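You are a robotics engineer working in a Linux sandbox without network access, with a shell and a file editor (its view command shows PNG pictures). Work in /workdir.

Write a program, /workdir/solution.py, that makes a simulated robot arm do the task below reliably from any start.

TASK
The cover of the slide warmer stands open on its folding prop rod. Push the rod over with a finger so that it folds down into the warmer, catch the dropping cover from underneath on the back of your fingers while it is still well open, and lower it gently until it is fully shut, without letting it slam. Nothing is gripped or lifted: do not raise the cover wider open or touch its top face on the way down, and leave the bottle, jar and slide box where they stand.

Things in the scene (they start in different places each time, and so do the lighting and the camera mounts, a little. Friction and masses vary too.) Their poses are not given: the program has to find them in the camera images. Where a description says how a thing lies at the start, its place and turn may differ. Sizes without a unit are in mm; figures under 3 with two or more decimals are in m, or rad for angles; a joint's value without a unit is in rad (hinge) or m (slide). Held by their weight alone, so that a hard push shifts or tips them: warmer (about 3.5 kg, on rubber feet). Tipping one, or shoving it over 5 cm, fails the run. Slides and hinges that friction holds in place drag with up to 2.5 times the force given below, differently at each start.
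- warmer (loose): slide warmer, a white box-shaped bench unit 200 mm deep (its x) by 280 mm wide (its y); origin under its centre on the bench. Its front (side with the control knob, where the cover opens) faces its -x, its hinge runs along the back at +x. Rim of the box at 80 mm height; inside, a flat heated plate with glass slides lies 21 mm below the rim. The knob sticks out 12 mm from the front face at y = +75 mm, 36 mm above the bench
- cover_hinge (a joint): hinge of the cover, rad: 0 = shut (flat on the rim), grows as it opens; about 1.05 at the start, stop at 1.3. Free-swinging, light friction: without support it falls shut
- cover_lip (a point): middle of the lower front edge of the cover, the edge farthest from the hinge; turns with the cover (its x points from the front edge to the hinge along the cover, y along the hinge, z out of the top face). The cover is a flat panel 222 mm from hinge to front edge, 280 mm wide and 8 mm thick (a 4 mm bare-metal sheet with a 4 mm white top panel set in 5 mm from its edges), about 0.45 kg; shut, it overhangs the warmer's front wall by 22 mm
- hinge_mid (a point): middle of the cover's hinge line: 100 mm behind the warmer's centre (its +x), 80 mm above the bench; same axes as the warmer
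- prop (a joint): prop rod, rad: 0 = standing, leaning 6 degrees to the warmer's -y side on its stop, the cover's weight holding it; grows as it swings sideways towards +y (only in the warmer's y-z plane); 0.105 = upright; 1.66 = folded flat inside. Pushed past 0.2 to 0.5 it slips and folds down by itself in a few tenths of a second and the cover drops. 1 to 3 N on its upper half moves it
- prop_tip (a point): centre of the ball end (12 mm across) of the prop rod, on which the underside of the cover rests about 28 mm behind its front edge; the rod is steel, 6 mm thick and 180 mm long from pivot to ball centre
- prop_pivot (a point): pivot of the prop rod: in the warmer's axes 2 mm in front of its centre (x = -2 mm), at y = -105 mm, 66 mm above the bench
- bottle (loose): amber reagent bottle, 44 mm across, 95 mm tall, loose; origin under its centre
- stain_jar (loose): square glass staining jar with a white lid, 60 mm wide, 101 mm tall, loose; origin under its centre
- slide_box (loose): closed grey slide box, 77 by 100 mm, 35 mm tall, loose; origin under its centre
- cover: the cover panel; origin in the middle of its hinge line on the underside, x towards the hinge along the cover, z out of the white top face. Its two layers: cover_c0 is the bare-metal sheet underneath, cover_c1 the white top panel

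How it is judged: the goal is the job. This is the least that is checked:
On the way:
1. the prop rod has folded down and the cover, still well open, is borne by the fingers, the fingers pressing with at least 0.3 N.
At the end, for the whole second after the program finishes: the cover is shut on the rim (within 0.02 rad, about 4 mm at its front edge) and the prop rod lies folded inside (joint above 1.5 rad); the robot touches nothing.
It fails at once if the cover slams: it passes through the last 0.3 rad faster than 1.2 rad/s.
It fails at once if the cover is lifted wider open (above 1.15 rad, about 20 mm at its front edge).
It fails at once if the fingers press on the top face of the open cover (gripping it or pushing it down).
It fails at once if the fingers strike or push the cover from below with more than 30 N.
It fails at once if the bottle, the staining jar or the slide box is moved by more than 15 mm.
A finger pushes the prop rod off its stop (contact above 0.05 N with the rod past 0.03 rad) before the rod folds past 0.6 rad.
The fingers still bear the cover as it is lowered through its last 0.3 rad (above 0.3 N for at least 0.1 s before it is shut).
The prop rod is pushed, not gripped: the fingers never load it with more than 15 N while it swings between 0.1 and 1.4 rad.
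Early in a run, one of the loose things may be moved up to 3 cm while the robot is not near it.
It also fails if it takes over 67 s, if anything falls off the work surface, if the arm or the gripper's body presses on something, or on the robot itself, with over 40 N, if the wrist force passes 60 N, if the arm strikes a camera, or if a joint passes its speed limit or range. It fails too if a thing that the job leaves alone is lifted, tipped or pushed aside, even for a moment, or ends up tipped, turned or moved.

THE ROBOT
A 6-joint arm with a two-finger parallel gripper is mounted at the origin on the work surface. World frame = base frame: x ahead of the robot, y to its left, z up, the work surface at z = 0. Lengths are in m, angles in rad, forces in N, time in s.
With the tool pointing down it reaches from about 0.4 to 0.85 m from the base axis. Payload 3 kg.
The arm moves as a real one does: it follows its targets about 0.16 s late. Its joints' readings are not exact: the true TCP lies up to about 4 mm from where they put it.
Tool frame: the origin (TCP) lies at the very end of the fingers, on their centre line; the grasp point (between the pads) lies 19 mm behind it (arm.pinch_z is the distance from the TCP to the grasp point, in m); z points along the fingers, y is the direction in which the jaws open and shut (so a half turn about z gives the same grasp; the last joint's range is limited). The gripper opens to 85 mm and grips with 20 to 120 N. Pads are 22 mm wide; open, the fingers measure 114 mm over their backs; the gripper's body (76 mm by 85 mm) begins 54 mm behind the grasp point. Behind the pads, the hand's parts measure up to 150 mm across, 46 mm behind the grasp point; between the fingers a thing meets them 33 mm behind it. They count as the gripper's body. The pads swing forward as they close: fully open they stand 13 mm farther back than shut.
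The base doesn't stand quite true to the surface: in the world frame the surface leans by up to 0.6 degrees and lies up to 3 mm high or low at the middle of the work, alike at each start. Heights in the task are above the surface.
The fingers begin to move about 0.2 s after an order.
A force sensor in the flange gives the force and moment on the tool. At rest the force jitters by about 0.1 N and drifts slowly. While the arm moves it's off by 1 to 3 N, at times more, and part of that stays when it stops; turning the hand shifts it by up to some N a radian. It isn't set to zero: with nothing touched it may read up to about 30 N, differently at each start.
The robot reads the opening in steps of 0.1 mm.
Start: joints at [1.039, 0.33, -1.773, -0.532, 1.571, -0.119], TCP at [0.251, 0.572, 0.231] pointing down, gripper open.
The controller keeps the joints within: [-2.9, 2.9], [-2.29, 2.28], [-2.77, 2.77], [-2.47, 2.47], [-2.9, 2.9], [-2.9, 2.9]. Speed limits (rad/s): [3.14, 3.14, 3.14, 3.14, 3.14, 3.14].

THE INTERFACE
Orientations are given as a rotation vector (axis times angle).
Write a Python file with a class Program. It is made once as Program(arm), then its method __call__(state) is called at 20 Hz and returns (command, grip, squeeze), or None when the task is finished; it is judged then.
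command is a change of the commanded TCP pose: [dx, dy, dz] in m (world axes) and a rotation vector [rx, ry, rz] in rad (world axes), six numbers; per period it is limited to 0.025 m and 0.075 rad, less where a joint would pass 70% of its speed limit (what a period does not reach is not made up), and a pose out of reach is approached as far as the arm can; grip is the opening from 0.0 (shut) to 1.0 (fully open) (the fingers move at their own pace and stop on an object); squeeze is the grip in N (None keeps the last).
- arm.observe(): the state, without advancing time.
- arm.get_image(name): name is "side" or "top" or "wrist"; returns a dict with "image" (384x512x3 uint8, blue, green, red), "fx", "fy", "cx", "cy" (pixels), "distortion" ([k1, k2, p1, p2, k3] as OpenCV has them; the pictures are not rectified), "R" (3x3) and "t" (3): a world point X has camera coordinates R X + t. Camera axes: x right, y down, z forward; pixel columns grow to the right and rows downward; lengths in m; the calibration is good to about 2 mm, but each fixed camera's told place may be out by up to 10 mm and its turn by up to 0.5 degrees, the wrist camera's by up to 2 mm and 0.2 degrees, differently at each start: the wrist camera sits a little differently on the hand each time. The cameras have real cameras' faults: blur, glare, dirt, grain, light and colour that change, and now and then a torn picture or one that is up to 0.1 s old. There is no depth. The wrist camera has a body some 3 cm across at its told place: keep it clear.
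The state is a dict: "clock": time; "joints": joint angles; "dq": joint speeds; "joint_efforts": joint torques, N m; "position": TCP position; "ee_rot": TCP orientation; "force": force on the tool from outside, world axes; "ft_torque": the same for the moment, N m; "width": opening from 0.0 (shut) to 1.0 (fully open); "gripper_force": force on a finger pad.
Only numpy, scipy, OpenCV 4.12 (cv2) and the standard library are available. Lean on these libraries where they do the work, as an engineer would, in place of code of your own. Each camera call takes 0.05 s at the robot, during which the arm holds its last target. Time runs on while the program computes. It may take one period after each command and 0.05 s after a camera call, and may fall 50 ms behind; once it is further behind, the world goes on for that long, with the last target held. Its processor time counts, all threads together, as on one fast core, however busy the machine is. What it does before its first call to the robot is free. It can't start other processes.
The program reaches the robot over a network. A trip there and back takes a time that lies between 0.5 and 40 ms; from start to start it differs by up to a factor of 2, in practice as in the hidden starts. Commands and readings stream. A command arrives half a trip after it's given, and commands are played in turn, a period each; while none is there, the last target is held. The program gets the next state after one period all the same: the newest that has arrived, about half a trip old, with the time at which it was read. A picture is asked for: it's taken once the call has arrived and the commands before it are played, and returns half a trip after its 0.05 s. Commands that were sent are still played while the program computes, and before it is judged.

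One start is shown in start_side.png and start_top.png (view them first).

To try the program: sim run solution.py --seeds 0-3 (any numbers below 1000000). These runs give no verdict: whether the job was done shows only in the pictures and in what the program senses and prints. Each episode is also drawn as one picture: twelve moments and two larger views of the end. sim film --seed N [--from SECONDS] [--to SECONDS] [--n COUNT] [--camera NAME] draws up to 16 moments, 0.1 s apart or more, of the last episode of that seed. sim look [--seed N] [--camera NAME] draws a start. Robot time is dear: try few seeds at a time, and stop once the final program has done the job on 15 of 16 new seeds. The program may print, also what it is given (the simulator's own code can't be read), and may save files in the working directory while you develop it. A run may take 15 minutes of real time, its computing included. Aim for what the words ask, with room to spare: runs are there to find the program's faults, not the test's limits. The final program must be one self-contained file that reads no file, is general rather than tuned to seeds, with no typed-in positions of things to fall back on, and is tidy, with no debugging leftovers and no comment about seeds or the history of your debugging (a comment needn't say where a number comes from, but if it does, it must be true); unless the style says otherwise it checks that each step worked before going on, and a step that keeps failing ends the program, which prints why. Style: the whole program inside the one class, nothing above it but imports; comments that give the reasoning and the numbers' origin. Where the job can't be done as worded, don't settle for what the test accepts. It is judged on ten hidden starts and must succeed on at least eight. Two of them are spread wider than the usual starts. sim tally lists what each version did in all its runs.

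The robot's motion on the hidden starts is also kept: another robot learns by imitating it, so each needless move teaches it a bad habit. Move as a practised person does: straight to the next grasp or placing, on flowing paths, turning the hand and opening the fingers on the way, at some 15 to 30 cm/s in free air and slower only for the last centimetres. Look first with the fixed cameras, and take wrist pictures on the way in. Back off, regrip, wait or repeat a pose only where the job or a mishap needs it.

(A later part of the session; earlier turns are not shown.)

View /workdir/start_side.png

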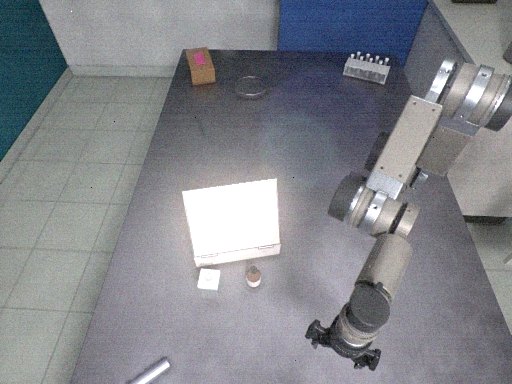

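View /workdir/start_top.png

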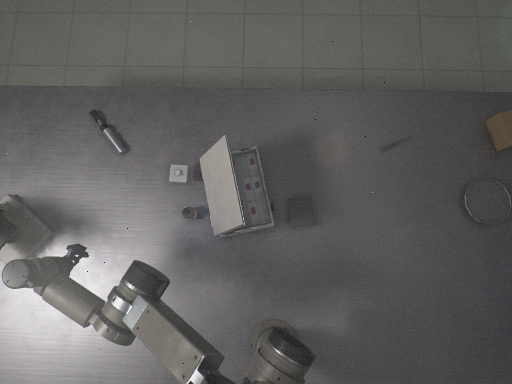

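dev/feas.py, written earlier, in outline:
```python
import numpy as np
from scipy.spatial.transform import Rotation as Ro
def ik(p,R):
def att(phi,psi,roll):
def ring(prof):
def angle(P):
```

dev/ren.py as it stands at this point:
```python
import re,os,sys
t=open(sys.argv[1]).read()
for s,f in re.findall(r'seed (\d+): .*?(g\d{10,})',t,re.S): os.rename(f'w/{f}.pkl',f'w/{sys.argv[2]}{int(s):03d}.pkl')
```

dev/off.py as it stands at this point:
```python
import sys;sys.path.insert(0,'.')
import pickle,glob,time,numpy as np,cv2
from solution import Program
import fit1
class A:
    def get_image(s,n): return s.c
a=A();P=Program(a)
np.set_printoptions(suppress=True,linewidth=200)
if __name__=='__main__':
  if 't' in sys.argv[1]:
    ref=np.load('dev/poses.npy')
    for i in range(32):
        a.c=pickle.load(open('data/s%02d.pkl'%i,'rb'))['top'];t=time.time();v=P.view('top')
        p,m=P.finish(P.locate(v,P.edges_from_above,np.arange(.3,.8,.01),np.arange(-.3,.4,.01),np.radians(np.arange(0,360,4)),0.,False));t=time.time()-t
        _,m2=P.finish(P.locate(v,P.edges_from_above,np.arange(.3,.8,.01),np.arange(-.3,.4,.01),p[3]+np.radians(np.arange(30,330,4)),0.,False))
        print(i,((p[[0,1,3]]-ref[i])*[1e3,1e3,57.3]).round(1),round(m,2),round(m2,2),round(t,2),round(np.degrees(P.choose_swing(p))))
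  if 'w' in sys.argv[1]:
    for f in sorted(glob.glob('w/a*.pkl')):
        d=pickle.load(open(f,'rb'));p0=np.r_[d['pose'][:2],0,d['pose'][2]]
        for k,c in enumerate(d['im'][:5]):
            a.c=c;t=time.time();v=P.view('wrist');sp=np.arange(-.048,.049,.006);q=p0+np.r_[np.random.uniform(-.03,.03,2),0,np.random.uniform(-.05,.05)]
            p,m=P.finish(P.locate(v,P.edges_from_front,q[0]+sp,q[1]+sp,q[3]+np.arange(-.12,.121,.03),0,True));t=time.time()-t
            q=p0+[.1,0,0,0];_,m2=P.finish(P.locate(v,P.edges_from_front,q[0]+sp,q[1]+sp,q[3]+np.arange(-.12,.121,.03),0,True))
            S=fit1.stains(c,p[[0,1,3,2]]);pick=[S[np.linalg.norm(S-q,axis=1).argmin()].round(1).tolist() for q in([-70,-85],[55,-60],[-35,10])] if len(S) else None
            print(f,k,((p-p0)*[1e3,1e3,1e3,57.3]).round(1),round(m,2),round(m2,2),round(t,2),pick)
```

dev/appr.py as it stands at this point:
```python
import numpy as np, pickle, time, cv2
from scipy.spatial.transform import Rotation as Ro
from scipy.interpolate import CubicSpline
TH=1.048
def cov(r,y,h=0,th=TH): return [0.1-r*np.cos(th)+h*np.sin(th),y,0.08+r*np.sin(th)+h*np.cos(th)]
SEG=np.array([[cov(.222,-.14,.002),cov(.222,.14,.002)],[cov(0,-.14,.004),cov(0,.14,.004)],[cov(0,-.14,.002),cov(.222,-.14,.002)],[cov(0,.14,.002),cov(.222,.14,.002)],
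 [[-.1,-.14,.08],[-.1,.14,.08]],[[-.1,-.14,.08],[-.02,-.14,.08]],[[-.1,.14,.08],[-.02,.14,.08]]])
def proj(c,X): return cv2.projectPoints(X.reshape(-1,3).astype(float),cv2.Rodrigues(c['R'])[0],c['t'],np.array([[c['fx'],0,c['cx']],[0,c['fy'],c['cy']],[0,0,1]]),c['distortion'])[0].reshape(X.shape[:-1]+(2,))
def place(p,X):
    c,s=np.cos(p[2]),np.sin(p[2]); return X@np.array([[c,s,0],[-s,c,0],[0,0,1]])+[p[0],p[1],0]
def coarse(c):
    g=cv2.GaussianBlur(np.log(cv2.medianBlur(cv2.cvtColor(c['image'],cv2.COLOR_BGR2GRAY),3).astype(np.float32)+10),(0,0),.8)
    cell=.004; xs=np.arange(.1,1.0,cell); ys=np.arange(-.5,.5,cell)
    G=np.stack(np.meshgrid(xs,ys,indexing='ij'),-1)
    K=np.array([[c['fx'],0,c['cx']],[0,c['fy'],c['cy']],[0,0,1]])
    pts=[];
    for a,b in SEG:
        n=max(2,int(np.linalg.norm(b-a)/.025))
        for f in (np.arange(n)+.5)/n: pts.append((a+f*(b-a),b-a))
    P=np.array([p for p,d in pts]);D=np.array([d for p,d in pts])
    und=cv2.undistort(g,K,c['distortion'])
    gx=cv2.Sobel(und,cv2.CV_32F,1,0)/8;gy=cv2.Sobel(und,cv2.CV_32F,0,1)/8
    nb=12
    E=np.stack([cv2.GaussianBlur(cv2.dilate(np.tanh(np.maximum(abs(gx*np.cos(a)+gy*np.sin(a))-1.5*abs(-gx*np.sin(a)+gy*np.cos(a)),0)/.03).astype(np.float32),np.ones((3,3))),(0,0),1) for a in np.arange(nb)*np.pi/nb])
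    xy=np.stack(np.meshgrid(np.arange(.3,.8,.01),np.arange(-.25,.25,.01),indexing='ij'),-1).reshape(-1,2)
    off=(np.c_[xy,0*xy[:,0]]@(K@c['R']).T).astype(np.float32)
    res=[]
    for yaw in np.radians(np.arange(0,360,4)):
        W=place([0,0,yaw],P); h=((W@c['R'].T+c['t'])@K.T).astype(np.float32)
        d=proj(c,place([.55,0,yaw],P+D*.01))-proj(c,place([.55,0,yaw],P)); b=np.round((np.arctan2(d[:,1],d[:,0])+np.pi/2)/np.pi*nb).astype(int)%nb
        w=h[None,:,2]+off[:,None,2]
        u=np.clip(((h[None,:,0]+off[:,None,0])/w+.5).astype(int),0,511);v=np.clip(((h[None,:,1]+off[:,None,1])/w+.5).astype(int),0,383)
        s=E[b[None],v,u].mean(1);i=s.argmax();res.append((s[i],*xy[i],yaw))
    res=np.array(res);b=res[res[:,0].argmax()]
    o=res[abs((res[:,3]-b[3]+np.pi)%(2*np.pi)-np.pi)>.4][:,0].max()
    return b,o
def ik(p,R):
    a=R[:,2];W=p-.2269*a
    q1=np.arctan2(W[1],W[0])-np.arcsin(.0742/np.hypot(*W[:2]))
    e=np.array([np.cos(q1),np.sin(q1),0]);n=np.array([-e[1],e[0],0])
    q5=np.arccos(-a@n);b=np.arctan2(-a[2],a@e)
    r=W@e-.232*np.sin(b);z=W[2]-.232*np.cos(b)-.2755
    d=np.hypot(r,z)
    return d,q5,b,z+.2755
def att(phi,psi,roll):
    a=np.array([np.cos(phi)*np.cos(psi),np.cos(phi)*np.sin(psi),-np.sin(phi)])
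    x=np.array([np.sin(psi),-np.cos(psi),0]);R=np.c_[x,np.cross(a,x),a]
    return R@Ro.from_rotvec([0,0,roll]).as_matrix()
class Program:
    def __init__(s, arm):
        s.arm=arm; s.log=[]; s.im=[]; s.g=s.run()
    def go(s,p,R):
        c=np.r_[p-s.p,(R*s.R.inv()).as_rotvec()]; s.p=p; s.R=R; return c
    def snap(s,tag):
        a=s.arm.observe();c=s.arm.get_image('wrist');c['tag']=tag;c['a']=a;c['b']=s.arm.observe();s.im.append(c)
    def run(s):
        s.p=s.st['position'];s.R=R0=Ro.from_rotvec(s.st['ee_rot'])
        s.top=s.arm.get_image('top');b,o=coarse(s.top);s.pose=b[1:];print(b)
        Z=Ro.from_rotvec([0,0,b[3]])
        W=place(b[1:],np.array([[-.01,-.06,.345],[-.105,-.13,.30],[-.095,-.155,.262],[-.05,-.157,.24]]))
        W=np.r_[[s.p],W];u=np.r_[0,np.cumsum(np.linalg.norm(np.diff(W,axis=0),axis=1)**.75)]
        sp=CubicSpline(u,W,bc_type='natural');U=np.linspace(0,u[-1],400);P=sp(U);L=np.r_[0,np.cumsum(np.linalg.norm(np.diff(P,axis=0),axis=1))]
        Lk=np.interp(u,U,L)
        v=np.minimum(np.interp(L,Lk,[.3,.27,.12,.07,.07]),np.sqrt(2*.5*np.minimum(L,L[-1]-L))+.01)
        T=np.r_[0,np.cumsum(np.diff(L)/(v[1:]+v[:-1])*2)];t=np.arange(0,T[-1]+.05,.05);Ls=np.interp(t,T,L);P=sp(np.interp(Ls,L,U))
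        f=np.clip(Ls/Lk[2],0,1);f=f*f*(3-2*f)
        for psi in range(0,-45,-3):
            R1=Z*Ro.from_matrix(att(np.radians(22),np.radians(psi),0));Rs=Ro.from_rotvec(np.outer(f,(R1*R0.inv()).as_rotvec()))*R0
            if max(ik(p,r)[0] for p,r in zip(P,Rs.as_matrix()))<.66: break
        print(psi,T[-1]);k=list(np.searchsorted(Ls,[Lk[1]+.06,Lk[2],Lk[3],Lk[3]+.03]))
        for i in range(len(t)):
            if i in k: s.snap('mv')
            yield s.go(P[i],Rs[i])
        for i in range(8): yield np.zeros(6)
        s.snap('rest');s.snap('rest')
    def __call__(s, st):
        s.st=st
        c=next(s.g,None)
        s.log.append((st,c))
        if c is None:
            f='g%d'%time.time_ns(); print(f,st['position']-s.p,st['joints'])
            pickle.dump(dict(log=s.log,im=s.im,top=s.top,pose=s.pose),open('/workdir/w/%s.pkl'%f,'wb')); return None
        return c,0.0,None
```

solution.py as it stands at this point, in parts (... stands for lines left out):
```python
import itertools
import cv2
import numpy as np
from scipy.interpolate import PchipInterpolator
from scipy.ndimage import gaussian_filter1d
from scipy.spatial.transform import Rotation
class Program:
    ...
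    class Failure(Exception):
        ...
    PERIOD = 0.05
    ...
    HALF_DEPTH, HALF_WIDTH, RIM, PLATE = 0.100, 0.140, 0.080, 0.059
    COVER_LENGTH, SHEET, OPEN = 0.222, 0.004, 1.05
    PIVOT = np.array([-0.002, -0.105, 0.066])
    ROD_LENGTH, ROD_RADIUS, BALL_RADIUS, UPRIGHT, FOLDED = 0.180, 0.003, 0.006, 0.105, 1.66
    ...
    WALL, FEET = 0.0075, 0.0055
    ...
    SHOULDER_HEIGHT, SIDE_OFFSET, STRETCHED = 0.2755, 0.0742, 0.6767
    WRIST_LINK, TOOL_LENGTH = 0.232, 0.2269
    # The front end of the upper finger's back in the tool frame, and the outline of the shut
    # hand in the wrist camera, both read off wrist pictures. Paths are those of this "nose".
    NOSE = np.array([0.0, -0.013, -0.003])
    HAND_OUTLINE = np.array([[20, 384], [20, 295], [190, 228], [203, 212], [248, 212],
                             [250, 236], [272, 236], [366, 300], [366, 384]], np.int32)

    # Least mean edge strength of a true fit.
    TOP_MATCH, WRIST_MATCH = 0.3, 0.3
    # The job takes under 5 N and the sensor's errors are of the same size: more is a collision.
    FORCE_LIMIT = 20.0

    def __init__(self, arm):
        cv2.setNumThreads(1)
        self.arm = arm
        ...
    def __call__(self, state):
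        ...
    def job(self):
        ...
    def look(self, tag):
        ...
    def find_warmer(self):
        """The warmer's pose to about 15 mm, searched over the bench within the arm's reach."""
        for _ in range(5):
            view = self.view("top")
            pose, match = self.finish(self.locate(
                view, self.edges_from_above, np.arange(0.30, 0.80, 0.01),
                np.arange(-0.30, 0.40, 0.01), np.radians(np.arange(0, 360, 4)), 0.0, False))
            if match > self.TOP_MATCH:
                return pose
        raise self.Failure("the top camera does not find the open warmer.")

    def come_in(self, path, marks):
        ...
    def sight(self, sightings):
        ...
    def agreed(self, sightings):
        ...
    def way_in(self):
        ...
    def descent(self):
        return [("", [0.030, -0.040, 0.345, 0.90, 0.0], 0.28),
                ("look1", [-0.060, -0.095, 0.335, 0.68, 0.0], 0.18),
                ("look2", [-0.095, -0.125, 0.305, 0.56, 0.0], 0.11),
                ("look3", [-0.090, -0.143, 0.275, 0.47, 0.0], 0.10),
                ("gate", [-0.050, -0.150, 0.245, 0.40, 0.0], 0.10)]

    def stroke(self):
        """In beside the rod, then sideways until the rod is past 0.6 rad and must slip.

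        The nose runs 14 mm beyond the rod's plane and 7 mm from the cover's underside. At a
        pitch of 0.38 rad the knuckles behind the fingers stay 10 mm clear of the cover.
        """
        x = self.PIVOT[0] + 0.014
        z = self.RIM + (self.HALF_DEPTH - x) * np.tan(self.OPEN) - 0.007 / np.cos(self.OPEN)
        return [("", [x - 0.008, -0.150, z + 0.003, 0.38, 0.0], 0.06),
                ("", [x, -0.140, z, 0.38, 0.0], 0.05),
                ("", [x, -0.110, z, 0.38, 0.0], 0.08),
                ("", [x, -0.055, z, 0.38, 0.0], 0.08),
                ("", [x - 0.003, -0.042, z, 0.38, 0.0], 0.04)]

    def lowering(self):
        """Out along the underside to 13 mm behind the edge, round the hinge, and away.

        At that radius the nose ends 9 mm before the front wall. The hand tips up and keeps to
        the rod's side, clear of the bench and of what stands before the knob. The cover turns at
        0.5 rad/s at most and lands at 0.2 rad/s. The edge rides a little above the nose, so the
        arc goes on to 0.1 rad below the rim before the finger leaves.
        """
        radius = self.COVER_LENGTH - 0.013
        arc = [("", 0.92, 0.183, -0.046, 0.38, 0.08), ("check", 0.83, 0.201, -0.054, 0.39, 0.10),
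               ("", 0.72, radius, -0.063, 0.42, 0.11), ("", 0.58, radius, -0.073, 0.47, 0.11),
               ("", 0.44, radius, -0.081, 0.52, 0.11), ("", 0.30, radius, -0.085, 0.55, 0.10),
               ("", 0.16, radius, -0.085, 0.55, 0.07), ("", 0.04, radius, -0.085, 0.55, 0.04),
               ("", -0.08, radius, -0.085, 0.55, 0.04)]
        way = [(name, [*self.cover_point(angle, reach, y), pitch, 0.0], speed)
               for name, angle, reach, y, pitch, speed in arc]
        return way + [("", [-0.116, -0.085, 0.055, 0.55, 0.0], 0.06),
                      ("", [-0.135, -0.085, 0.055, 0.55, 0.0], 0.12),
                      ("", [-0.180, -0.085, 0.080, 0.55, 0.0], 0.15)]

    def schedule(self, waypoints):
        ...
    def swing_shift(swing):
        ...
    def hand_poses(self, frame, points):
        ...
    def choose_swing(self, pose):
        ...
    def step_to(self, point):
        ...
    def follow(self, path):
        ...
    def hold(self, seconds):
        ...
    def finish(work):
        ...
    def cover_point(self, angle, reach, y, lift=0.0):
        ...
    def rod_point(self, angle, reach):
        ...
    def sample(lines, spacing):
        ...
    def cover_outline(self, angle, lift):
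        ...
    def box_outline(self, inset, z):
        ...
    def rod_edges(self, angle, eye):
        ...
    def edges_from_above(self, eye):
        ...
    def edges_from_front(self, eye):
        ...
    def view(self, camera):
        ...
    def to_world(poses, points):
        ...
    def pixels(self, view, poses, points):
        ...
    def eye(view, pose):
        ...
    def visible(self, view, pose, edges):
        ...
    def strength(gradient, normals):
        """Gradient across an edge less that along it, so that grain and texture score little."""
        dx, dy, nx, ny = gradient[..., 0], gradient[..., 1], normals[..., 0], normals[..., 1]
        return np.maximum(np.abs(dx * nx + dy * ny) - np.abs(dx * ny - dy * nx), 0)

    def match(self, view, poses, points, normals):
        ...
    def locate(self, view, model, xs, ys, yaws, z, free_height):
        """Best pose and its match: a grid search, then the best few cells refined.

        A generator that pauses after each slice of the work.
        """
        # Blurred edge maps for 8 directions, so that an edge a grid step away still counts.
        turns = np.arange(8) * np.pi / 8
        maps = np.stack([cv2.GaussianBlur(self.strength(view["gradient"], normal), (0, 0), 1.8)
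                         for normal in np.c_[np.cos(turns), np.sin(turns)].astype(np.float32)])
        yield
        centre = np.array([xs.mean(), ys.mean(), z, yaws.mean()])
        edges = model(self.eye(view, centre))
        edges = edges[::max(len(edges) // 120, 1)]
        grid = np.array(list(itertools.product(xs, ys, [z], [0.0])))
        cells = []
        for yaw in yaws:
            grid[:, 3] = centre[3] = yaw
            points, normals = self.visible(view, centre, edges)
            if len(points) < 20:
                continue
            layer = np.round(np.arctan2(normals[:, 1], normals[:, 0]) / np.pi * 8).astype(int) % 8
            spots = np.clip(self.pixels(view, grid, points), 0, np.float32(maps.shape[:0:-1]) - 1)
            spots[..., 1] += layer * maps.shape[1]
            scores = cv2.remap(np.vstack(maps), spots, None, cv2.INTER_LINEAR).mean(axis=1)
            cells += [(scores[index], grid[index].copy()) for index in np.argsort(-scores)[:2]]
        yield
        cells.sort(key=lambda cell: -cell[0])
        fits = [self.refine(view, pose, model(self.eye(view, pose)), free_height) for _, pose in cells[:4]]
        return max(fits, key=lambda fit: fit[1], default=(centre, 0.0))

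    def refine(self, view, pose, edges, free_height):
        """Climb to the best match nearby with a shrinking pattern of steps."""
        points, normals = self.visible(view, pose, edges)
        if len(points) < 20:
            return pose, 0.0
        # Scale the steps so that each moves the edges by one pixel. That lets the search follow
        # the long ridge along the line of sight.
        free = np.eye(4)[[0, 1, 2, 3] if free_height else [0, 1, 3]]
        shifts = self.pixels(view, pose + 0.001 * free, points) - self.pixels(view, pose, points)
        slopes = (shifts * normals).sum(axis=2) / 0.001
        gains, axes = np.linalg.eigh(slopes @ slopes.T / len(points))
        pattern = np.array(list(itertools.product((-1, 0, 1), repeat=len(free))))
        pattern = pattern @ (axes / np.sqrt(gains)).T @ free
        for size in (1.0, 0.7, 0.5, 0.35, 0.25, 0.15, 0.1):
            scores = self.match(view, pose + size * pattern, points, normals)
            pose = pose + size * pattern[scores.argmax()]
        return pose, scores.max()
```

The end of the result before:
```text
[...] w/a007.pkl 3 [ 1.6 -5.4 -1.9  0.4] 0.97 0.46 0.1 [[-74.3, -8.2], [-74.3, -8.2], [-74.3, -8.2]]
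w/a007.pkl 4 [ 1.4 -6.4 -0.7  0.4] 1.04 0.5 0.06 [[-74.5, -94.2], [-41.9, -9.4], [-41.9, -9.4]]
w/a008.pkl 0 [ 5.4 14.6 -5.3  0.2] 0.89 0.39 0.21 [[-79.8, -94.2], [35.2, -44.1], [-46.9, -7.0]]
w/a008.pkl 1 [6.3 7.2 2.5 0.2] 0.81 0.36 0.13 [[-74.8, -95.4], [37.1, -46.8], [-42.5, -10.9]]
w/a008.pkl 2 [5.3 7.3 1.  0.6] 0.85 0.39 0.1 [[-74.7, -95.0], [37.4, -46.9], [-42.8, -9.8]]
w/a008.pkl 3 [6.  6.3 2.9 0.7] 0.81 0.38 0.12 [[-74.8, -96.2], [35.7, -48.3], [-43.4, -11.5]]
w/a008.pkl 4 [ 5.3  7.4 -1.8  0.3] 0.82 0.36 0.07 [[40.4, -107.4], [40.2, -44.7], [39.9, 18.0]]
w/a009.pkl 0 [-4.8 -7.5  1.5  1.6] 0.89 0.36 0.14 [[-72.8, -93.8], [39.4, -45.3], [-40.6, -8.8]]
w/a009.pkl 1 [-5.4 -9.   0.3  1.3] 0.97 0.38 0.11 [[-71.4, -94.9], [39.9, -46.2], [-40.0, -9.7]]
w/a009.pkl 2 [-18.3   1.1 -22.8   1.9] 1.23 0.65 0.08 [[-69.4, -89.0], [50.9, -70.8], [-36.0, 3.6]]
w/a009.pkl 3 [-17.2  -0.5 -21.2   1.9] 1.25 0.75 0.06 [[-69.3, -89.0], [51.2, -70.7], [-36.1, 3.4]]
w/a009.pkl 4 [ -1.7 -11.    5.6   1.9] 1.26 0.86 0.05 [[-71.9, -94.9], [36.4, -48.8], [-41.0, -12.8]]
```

```bash
cd /workdir; python3 - <<'E'
s=open('solution.py').read()
s=s.replace('''        return np.maximum(np.abs(dx * nx + dy * ny) - np.abs(dx * ny - dy * nx), 0)
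''','''        # Saturating it prefers many fair edges to a few strong ones.
        return np.tanh(np.maximum(np.abs(dx * nx + dy * ny) - np.abs(dx * ny - dy * nx), 0))
''')
a=s.index("        grid = np.array(list(itertools.product(xs");b=s.index("        yield\n        cells.sort")
s=s[:a]+'''        height, width = view["clear"].shape
        grid = np.array(list(itertools.product(xs, ys, [z])))
        camera = view["K"] @ view["R"]
        shifts = np.float32(camera @ grid.T + (view["K"] @ view["t"])[:, None])
        cells = []
        for yaw in yaws:
            points, normals = self.visible(view, np.r_[centre[:3], yaw], edges)
            if len(points) < 20:
                continue
            turned = np.float32(camera @ Rotation.from_euler("z", yaw).apply(points).T)
            u, v, depth = turned[:, :, None] + shifts[:, None, :]
            layer = np.float32(np.round(np.arctan2(normals[:, 1:], normals[:, :1]) / np.pi * 8) % 8)
            rows = np.clip(v / depth, 0, height - 1) + layer * height
            scores = cv2.remap(maps, u / depth, rows, cv2.INTER_LINEAR).mean(axis=0)
            cells += [(scores[index], np.r_[grid[index], yaw]) for index in np.argsort(-scores)[:2]]
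'''+s[b:]
s=s.replace("        height, width = view[\"clear\"].shape\n","        height = len(view[\"clear\"])\n")
s=s.replace("maps = np.stack([cv2.GaussianBlur(self.strength(view[\"gradient\"], normal), (0, 0), 1.8)\n                         for","maps = np.vstack([cv2.GaussianBlur(self.strength(view[\"gradient\"], normal), (0, 0), 1.8)\n                          for")
s=s.replace('''            scores = self.match(view, pose + size * pattern, points, normals)
            pose = pose + size * pattern[scores.argmax()]
''','''            poses = pose + size * pattern
            # The bench lies within a few millimetres of z = 0, which settles that ridge.
            scores = self.match(view, poses, points, normals) - 0.02 * (poses[:, 2] / 0.005) ** 2
            pose = poses[scores.argmax()]
''')
s=s.replace('''np.arange(0.30, 0.80, 0.01),
                np.arange(-0.30, 0.40, 0.01), np.radians(np.arange(0, 360, 4))''','''np.arange(0.28, 0.76, 0.012),
                np.arange(-0.30, 0.40, 0.012), np.radians(np.arange(0, 360, 5))''')
open('solution.py','w').write(s)
E
sed -i 's/np.arange(.3,.8,.01),np.arange(-.3,.4,.01)/np.arange(.28,.76,.012),np.arange(-.3,.4,.012)/; s/360,4/360,5/' dev/off.py; python3 dev/off.py tw
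cat > dev/reach.py <<'E'
from off import *
from feas import ik
W=P.descent()+P.stroke()+P.lowering();pts=np.array([w[1] for w in W]);ref=np.load('dev/poses.npy')
for i in(9,31):
  for sw in(-.2,-.4):
    p,R=P.hand_poses(np.r_[ref[i,:2],0,ref[i,2],sw],pts);print(np.round([ik(a,b)[0] for a,b in zip(p,R.as_matrix())],3))
E
python3 dev/reach.py
```

```text
0 [-3.   3.5  1.3] 0.77 0.51 0.17 0
1 [ 7.9 -3.3 -0.6] 0.69 0.42 0.14 0
2 [-0.4  4.3  2.4] 0.75 0.48 0.11 -3
3 [ 0.8  7.3 -0.2] 0.78 0.53 0.12 0
4 [ 3.2  5.2 -1.1] 0.76 0.47 0.13 0
5 [-0.5  3.2 -0.7] 0.75 0.47 0.12 0
6 [-6.8  8.  -1.8] 0.75 0.48 0.12 0
7 [ 4.6 -4.5 -0.3] 0.8 0.48 0.13 0
8 [3.3 9.1 0.1] 0.78 0.47 0.11 0
9 [-3.8 -5.3  1.5] 0.7 0.5 0.13 -30
10 [ 3.9 -0.1 -2.5] 0.77 0.48 0.12 0
11 [-3.5  2.4  2.1] 0.76 0.46 0.15 0
12 [ 2.6  3.8 -2. ] 0.7 0.46 0.15 0
13 [-0.   2.3 -0.9] 0.7 0.42 0.16 -12
14 [ 0.3 -2.4 -0.5] 0.66 0.42 0.2 -21
15 [ 1.2 -0.3 -2.9] 0.67 0.43 0.12 0
16 [-3.9  5.6 -1.4] 0.76 0.48 0.12 0
17 [-3.8  2.4 -0.3] 0.78 0.55 0.15 0
18 [-3.7 -2.3  2.5] 0.77 0.49 0.12 0
19 [-0.  -2.5 -2.8] 0.74 0.41 0.12 0
20 [-4.3  7.6 -2. ] 0.8 0.45 0.28 0
21 [-5.9  3.9  0.2] 0.81 0.5 0.15 0
22 [-8.9  5.8 -1.2] 0.72 0.49 0.15 0
23 [-5.9  0.7  0.3] 0.72 0.45 0.17 0
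24 [3.  1.  1.5] 0.68 0.45 0.22 0
25 [-3.5 -4.1  1.2] 0.71 0.5 0.21 -6
26 [-4.5 -6.3 -0.7] 0.79 0.53 0.14 -12
27 [-3.9  6.3 -0.1] 0.78 0.49 0.19 -3
28 [-4.5  9.3 -1.3] 0.75 0.47 0.22 0
29 [-2.7  2.8  0.7] 0.72 0.42 0.25 -6
30 [-1.3  4.8 -0. ] 0.71 0.47 0.13 0
31 [-5.2 -2.5 -0.7] 0.72 0.49 0.12 -33
w/a005.pkl 0 [2.5 0.3 0.3 1.5] 0.62 0.4 0.07 [[-73.3, -94.3], [39.3, -46.3], [-40.6, -9.1]]
w/a005.pkl 1 [ 2.2 -0.1  2.1  1.1] 0.62 0.3 0.07 [[-73.5, -95.0], [37.7, -46.8], [-41.9, -10.2]]
w/a005.pkl 2 [ 1.4  0.7 -0.2  0.9] 0.61 0.31 0.05 [[-72.4, -94.7], [38.1, -46.2], [-42.2, -9.8]]
w/a005.pkl 3 [ 0.4  1.6 -3.5  1.4] 0.61 0.29 0.05 [[-72.3, -93.3], [40.3, -45.3], [-40.7, -7.6]]
w/a005.pkl 4 [ 1.   1.2 -2.7  1.2] 0.62 0.33 0.09 [[-72.8, -93.7], [40.5, -45.3], [-40.3, -8.0]]
w/a006.pkl 0 [ 2.1  1.5 -1.5 -1.7] 0.58 0.27 0.11 [[-74.8, -94.4], [39.2, -46.0], [-42.1, -8.8]]
w/a006.pkl 1 [ 0.   1.  -0.3 -1.7] 0.56 0.3 0.1 [[-74.0, -95.5], [38.6, -78.3], [-74.0, -95.5]]
w/a006.pkl 2 [-0.   0.1 -0.1 -2.9] 0.52 0.24 0.1 [[-72.0, -97.1], [40.2, -108.0], [-72.0, -97.1]]
w/a006.pkl 3 [-1.3  0.6  0.1 -1.5] 0.53 0.25 0.07 [[37.9, -110.5], [37.9, -110.5], [37.9, -110.5]]
w/a006.pkl 4 [-0.  -1.4  1.9 -1.4] 0.59 0.32 0.08 [[-74.7, -97.1], [37.9, -110.0], [-74.3, -11.8]]
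w/a007.pkl 0 [ 3.8 -7.5  0.2  0.4] 0.59 0.29 0.1 [[-73.1, -94.2], [40.0, -45.9], [-40.6, -8.6]]
w/a007.pkl 1 [ 2.5 -6.2 -0.7  0.4] 0.63 0.31 0.11 [[-73.4, -94.8], [39.3, -78.1], [-73.2, -9.1]]
w/a007.pkl 2 [ 1.7 -5.4 -0.5  0.2] 0.63 0.32 0.05 None
w/a007.pkl 3 [ 1.8 -6.  -1.2  0.2] 0.64 0.31 0.05 [[-74.3, -8.7], [-74.3, -8.7], [-74.3, -8.7]]
w/a007.pkl 4 [ 1.8 -6.6 -0.5  0.3] 0.68 0.33 0.05 [[-74.6, -94.0], [-42.2, -9.2], [-42.2, -9.2]]
w/a008.pkl 0 [ 5.6 14.4 -4.   0.2] 0.59 0.29 0.08 [[-79.8, -94.0], [34.7, -44.2], [-47.2, -7.2]]
w/a008.pkl 1 [ 6.3  7.3 -0.5  0.5] 0.55 0.25 0.06 [[-73.7, -94.2], [39.6, -45.6], [-40.7, -8.8]]
w/a008.pkl 2 [ 5.7  7.3 -0.2  0.3] 0.59 0.27 0.05 [[-73.3, -94.3], [39.1, -45.5], [-41.7, -8.6]]
w/a008.pkl 3 [5.8 7.  0.1 0.2] 0.56 0.27 0.08 [[-72.8, -95.2], [38.7, -45.7], [-41.6, -9.2]]
w/a008.pkl 4 [ 5.5  7.4 -2.   0.2] 0.55 0.27 0.08 [[40.9, -107.0], [40.6, -44.2], [40.1, 18.5]]
w/a009.pkl 0 [-5.1 -7.1  0.8  1.6] 0.64 0.29 0.09 [[-73.0, -93.7], [39.4, -45.2], [-40.9, -8.6]]
w/a009.pkl 1 [-7.3 -7.8 -1.2  1.4] 0.69 0.28 0.06 [[-73.1, -94.9], [39.0, -46.1], [-41.2, -9.4]]
w/a009.pkl 2 [-5.3 -9.1 -1.4  1.9] 0.67 0.44 0.04 [[-69.9, -93.6], [40.9, -45.8], [-39.3, -8.4]]
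w/a009.pkl 3 [ -1.5 -11.3   4.8   2. ] 0.71 0.47 0.04 [[-71.0, -94.6], [36.9, -48.2], [-41.1, -12.0]]
w/a009.pkl 4 [-4.6 -9.1  0.2  1.9] 0.74 0.23 0.04 [[-71.7, -93.8], [39.5, -46.5], [-40.0, -9.7]]
[0.537 0.661 0.714 0.727 0.706 0.66  0.648 0.633 0.606 0.603 0.623 0.646 0.656 0.655 0.65  0.646 0.646 0.644 0.64  0.646 0.662 0.705]
[0.502 0.618 0.667 0.678 0.654 0.606 0.594 0.581 0.56  0.558 0.579 0.602 0.612 0.61  0.606 0.602 0.602 0.6   0.597 0.603 0.62  0.664]
[0.576 0.701 0.756 0.772 0.753 0.71  0.697 0.68  0.65  0.646 0.666 0.688 0.698 0.698 0.694 0.69  0.691 0.689 0.685 0.691 0.707 0.748]
[0.537 0.653 0.703 0.716 0.693 0.647 0.634 0.62  0.596 0.593 0.614 0.636 0.647 0.646 0.643 0.641 0.641 0.64  0.637 0.643 0.66  0.702]
```

```bash
cd /workdir; python3 - <<'E'
s=open('solution.py').read()
a=s.index('        return [("", [0.030');b=s.index("    def stroke")
s=s[:a]+'''        return [("", [0.040, -0.020, 0.340, 0.98, 0.0], 0.28),
                ("look1", [-0.050, -0.070, 0.330, 0.78, 0.0], 0.17),
                ("look2", [-0.080, -0.102, 0.302, 0.66, 0.0], 0.11),
                ("look3", [-0.078, -0.130, 0.272, 0.54, 0.0], 0.10),
                ("gate", [-0.045, -0.149, 0.243, 0.42, 0.0], 0.10)]

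'''+s[b:]
s=s.replace('("", [-0.180, -0.085, 0.080, 0.55, 0.0], 0.15)','("", [-0.160, -0.085, 0.063, 0.55, 0.0], 0.15)').replace("= 0.3, 0.3","= 0.57, 0.45")
open('solution.py','w').write(s)
E
cat > dev/wrap.py <<'E'

import pickle as _pk, time as _t
_Base = Program
class _Arm:
    def __init__(s, arm): s.arm=arm; s.im=[]
    def get_image(s, n):
        c=s.arm.get_image(n); s.im.append(dict(c,name=n,clock=s.owner.state['clock'])); return c
class Program(_Base):
    def __init__(s, arm):
        a=_Arm(arm); a.owner=s; super().__init__(a); s.log=[]
    def sight(s, S):
        n=len(S); yield from super().sight(S)
        print('sight', round(s.state['clock'],2), (S[-1]*[1e3,1e3,1e3,57.3]).round(1) if len(S)>n else None, 'swing',round(np.degrees(s.fix[4])))
    def refine(s,*a):
        r=super().refine(*a); s.best=r; return r
    def __call__(s, st):
        c=super().__call__(st)
        s.log.append((st,s.position,None if s.frame is None else s.frame.copy()))
        if c is None:
            f='g%d'%_t.time_ns(); print(f)
            _pk.dump(dict(log=s.log,im=s.arm.im,fix=s.fix),open('/workdir/w/%s.pkl'%f,'wb'))
        return c
E
cat > dev/go.sh <<'E'
cat solution.py dev/wrap.py $3 > dev/logged.py; sim run dev/logged.py --seeds $1 | tee dev/a.log | grep -v -e '^    g1' -e printed:; python3 dev/ren.py dev/a.log $2
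E
python3 dev/reach.py; sh dev/go.sh 4 b
```

```text
[0.505 0.62  0.668 0.693 0.695 0.66  0.648 0.633 0.606 0.603 0.623 0.646 0.656 0.655 0.65  0.646 0.646 0.644 0.64  0.646 0.662 0.685]
[0.474 0.581 0.624 0.645 0.643 0.606 0.594 0.581 0.56  0.558 0.579 0.602 0.612 0.61  0.606 0.602 0.602 0.6   0.597 0.603 0.62  0.644]
[0.544 0.659 0.709 0.737 0.742 0.71  0.697 0.68  0.65  0.646 0.666 0.688 0.698 0.698 0.694 0.69  0.691 0.689 0.685 0.691 0.707 0.729]
[0.509 0.616 0.66  0.683 0.683 0.647 0.634 0.62  0.596 0.593 0.614 0.636 0.647 0.646 0.643 0.641 0.641 0.64  0.637 0.643 0.66  0.683]
seed 4: ran (12.2 s, 0.16 s of it while the program computed)
  peaks (forces smoothed over 0.04 s; joint_speed as a share of its limit): {'wrist_N': 9.21, 'joint_speed': 0.24}
    sight 2.93 [483.   68.8  -2.5  93.2] swing 0
    sight 3.35 [481.8  69.1  -0.8  93.1] swing 0
    sight 3.81 [481.7  69.7  -1.   93.1] swing 0
seed 4 drawn, picture: /workdir/pics/film_41_4.png
1 run
```

View /workdir/pics/film_41_4.png

```bash
cd /workdir; cat > dev/tr.py <<'E'
from off import *
from scipy.spatial.transform import Rotation as Ro
d=pickle.load(open(sys.argv[1],'rb'));f=d['fix'];Z=Ro.from_euler('z',-f[3]);F0=None
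for st,pc,fr in d['log'][::int(sys.argv[2])]:
    n=Z.apply(st['position']+Ro.from_rotvec(st['ee_rot']).apply(P.NOSE)-f[:3])
    if st['clock']<3.8: F0=st['force'];continue
    print('%.2f'%st['clock'],(n*1e3).round(1),'r %.1f th %.3f'%(1e3*np.hypot(.1-n[0],n[2]-.08),np.arctan2(n[2]-.08,.1-n[0])),Z.apply(st['force']-F0).round(1))
E
python3 dev/tr.py w/b004.pkl 2; sim film --seed 4 --from 4.6 --to 12 --n 16 --camera wrist
```

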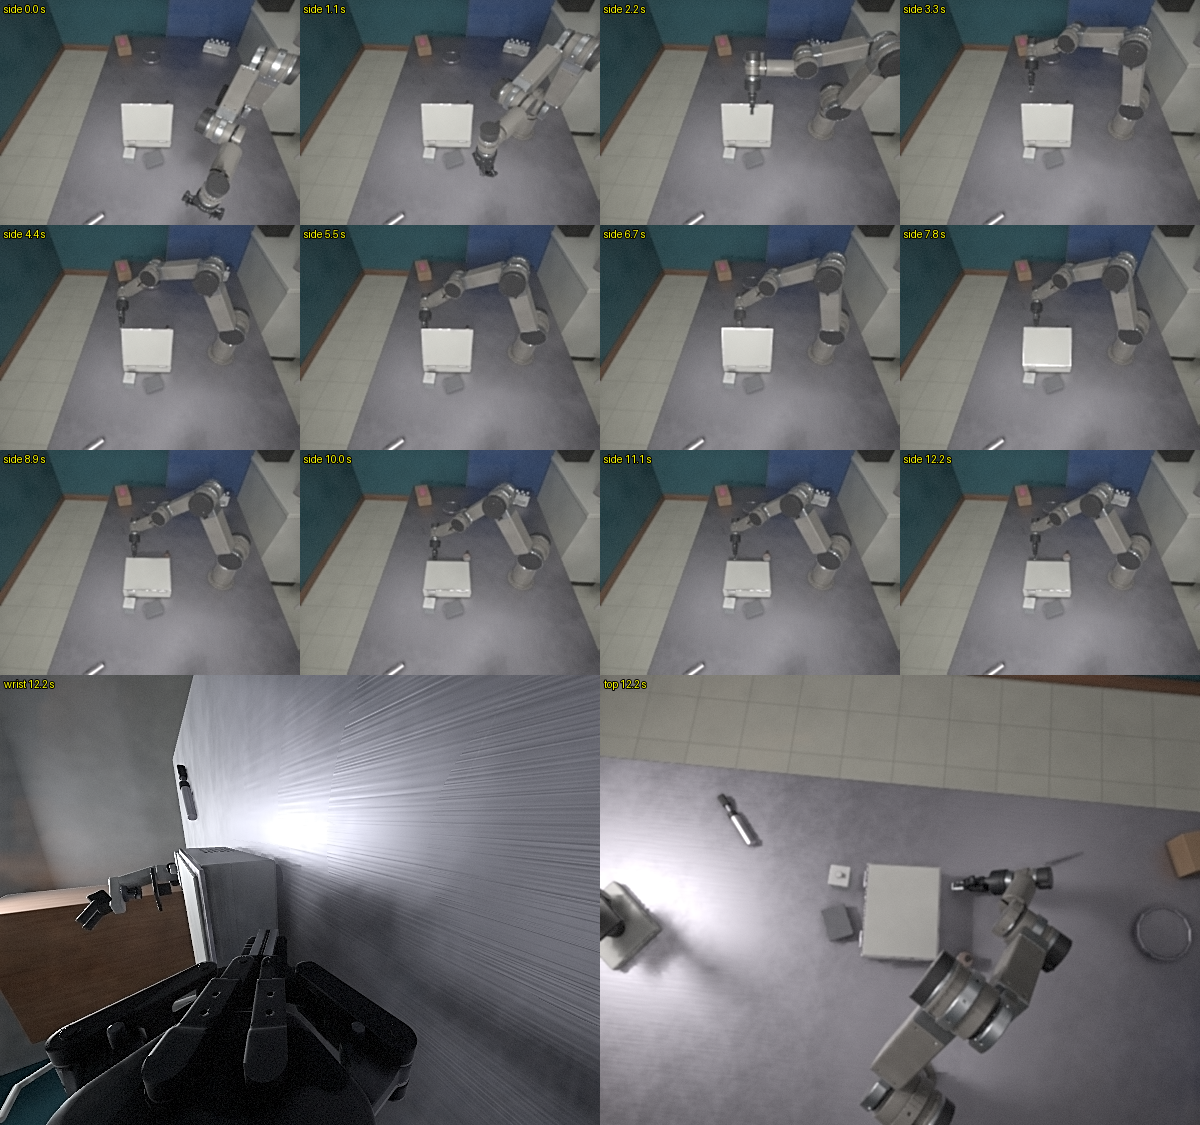

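```text
3.81 [ -78.6 -123.6  279.7] r 267.9 th 0.841 [-1.2  0.4  1.3]
3.91 [ -78.7 -129.   274.3] r 264.0 th 0.827 [-0.8  0.3  0.4]
4.01 [ -77.3 -134.2  267.4] r 258.0 th 0.813 [-2.1  0.   0.3]
4.11 [ -71.2 -139.4  260.6] r 248.8 th 0.812 [-1.6 -0.2  0.7]
4.21 [ -62.6 -143.9  254.2] r 238.3 th 0.820 [-1.5 -1.   0.9]
4.31 [ -53.5 -147.1  248.7] r 228.1 th 0.832 [-1.8 -0.   0.3]
4.41 [ -44.8 -149.4  245.7] r 220.1 th 0.853 [-1.5  0.2  1.7]
4.51 [ -36.  -150.   240.8] r 210.6 th 0.869 [-1.3 -0.9  0.6]
4.61 [ -27.3 -150.1  236.1] r 201.4 th 0.887 [-1.4 -0.6  1. ]
4.71 [ -19.  -150.1  231.9] r 193.0 th 0.906 [-1.4 -0.7  0.9]
4.81 [ -11.5 -150.1  227.9] r 185.2 th 0.925 [-2.  -0.4  1.4]
4.91 [  -4.9 -150.   224.2] r 178.4 th 0.942 [-1.3 -0.8  0.6]
5.01 [   0.7 -149.6  220.8] r 172.3 th 0.957 [-0.9 -0.2  0. ]
5.11 [   5.5 -148.3  219.7] r 168.7 th 0.976 [-1.  -0.2  0.3]
5.21 [   9.2 -144.9  219.4] r 166.3 th 0.993 [-1.2 -1.1  0.8]
5.31 [  11.3 -140.5  219.4] r 165.2 th 1.004 [-1.3 -0.6  0.9]
5.41 [  13.2 -135.7  219.8] r 164.5 th 1.015 [-1.  -0.6  0.8]
5.51 [  15.2 -130.2  220.2] r 163.9 th 1.027 [-1.9 -1.   1. ]
5.61 [  16.3 -124.   220.7] r 163.7 th 1.034 [-0.9 -1.2  1. ]
5.71 [  15.2 -116.4  220.4] r 164.0 th 1.027 [-0.9 -1.2  1.8]
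5.81 [  14.  -108.6  220.2] r 164.5 th 1.020 [-1.2 -0.9  1.5]
5.91 [  13.1 -100.5  220.1] r 164.9 th 1.016 [-1.1  0.2  0.9]
6.01 [ 12.6 -92.5 220.1] r 165.1 th 1.013 [-1.7 -0.5  0.4]
6.11 [ 12.3 -84.6 220.1] r 165.3 th 1.011 [-1.3 -0.3  0.7]
6.21 [ 12.1 -76.7 220.1] r 165.4 th 1.010 [-0.8 -1.1  1.1]
6.31 [ 11.6 -69.1 220.3] r 165.8 th 1.009 [-2.7 -0.8  0.4]
6.41 [ 11.4 -61.5 220.4] r 166.1 th 1.008 [-2.  -2.   0.2]
6.51 [ 10.9 -53.7 220.4] r 166.3 th 1.006 [-1.8 -1.2  0.2]
6.61 [ 10.  -47.2 220.2] r 166.6 th 1.000 [-2.  -0.9  0.5]
6.71 [  8.5 -44.  220.3] r 167.5 th 0.993 [-2.1 -1.6  0.5]
6.81 [  6.6 -40.8 219.2] r 167.6 th 0.980 [-0.6  0.1 -1.7]
6.91 [  1.5 -41.7 223. ] r 173.6 th 0.968 [-0.6 -0.1  0.1]
7.01 [ -5.6 -44.3 226.3] r 180.5 th 0.946 [-1.  -0.1  0.5]
7.11 [-13.4 -46.6 227.5] r 186.1 th 0.915 [-1.1  0.2 -0.6]
7.28 [-27.  -51.1 228.6] r 195.5 th 0.864 [-1.8 -0.3  0.2]
7.38 [-32.6 -53.1 228.6] r 199.1 th 0.842 [-1.   0.4 -0.3]
7.47 [-40.  -56.  227.2] r 203.1 th 0.810 [-1.2  0.   0.5]
7.58 [-47.4 -57.7 223. ] r 205.3 th 0.770 [-0.9  1.2  0. ]
7.67 [-55.7 -61.9 217.3] r 207.6 th 0.723 [-1.   0.1  0.5]
7.78 [-63.1 -66.1 210.5] r 208.9 th 0.675 [-2.3  0.7 -0.2]
7.88 [-70.4 -71.3 203.8] r 210.6 th 0.628 [-1.1 -0.3 -0. ]
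7.97 [-77.1 -76.1 196.4] r 211.9 th 0.581 [-1.2  1.  -0.4]
8.07 [-82.6 -79.3 187.3] r 211.8 th 0.531 [-2.1  1.  -0.2]
8.18 [-87.7 -82.1 177.9] r 211.7 th 0.481 [-2.2  1.   0.4]
8.28 [-92.3 -84.4 168.3] r 211.6 th 0.430 [-1.1  0.9  0.4]
8.38 [-96.4 -86.2 158.6] r 211.6 th 0.381 [-1.3  1.3 -0. ]
8.47 [-99.8 -87.2 148.8] r 211.4 th 0.332 [-2.5  1.   0.9]
8.57 [-102.2  -87.   138.8] r 210.6 th 0.283 [-3.6  0.  -0. ]
8.68 [-104.1  -86.4  129.4] r 210.0 th 0.238 [-3.6 -1.6  0.3]
8.78 [-105.5  -86.   121.1] r 209.5 th 0.197 [-3.6 -1.6  0.7]
8.88 [-106.5  -85.7  113.6] r 209.3 th 0.161 [-3.9 -1.5  0.7]
8.97 [-107.4  -85.5  107. ] r 209.1 th 0.130 [-4.4 -1.9  0. ]
9.07 [-108.1  -85.4  101.2] r 209.2 th 0.102 [-5.8 -1.6  0.6]
9.18 [-108.5  -85.4   96. ] r 209.2 th 0.077 [-5.6 -1.1  0.7]
9.28 [-108.8  -85.3   91.4] r 209.1 th 0.055 [-7.2 -1.4  0.1]
9.38 [-109.   -85.3   87.1] r 209.1 th 0.034 [-7.2 -1.   0.6]
9.47 [-109.1  -85.3   82.9] r 209.1 th 0.014 [-8.6 -1.5  0.9]
9.57 [-109.1  -85.2   78.7] r 209.1 th -0.006 [-10.1  -1.    0.4]
9.68 [-109.1  -85.2   74.5] r 209.2 th -0.026 [-10.2  -1.2   0.1]
9.78 [-108.7  -84.8   70.3] r 208.9 th -0.047 [-1.  -0.3  1.4]
9.88 [-108.8  -84.9   66.5] r 209.2 th -0.065 [-1.2  0.2  1.7]
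9.97 [-108.8  -84.8   62.6] r 209.5 th -0.083 [-1.3 -0.8  1.8]
10.07 [-109.3  -83.3   57.8] r 210.5 th -0.105 [-0.5 -0.2  1.2]
10.18 [-114.7  -84.1   55.4] r 216.1 th -0.114 [-0.6 -0.5  1.3]
10.28 [-122.5  -85.    55.3] r 223.8 th -0.111 [-0.3  0.2  0.9]
10.38 [-132.2  -85.1   55.6] r 233.5 th -0.104 [-0.6  0.2  0. ]
10.47 [-143.4  -85.3   57.5] r 244.4 th -0.092 [-0.9 -0.   0.9]
10.57 [-152.8  -85.3   60.3] r 253.6 th -0.078 [-1.4 -0.2  0.8]
10.68 [-157.6  -85.2   62.3] r 258.2 th -0.069 [-1.  -0.3  1.3]
10.78 [-159.   -85.2   63. ] r 259.6 th -0.066 [-1.   0.2  0.7]
picture: /workdir/pics/part_0_4.png
```

View /workdir/pics/part_0_4.png

```bash
cd /workdir; sim film --seed 4 --from 8.4 --to 9.9 --n 16 --camera wrist; python3 -c "
import cv2;print(cv2.imread('pics/part_0_4.png').shape)"; ls pics | grep part
```

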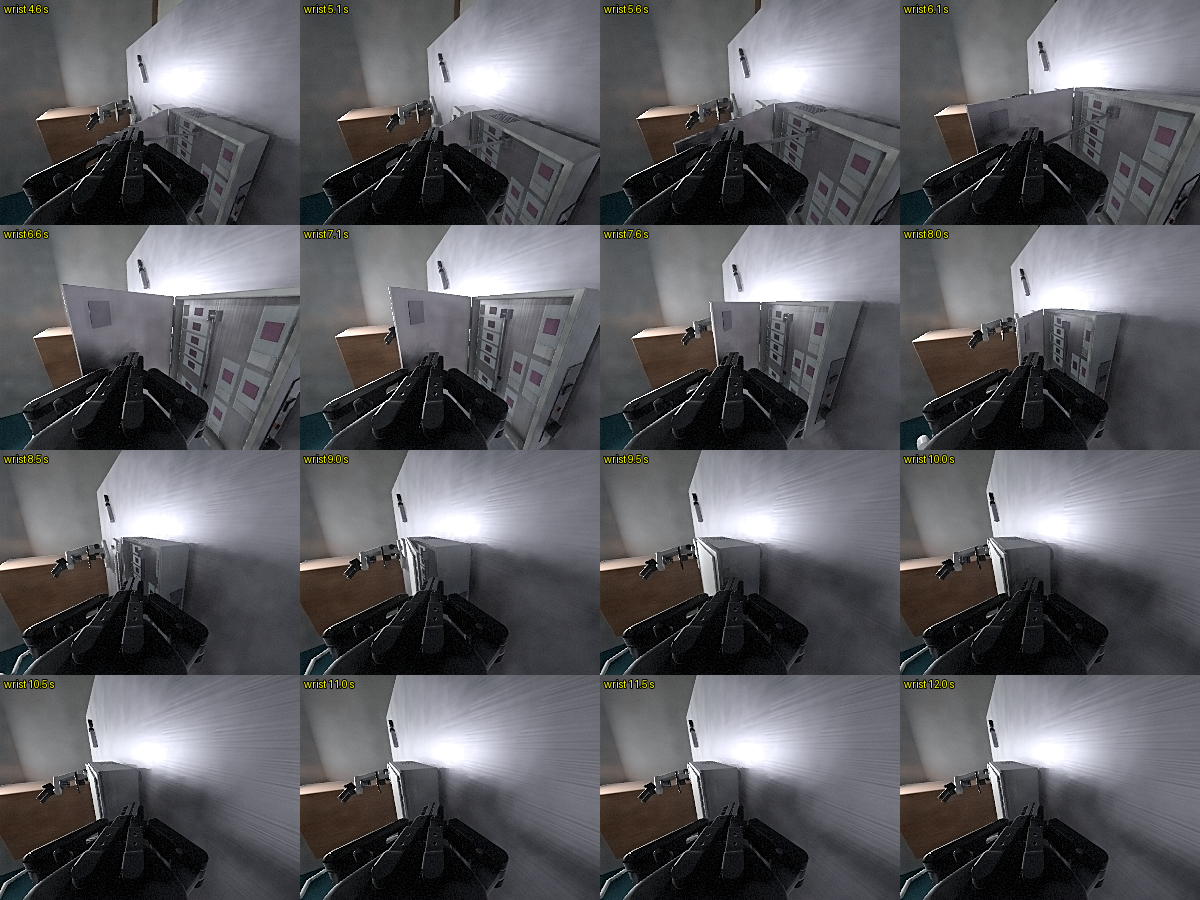

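```text
picture: /workdir/pics/part_1_4.png
(900, 1200, 3)
part_0_4.png
part_1_4.png
```

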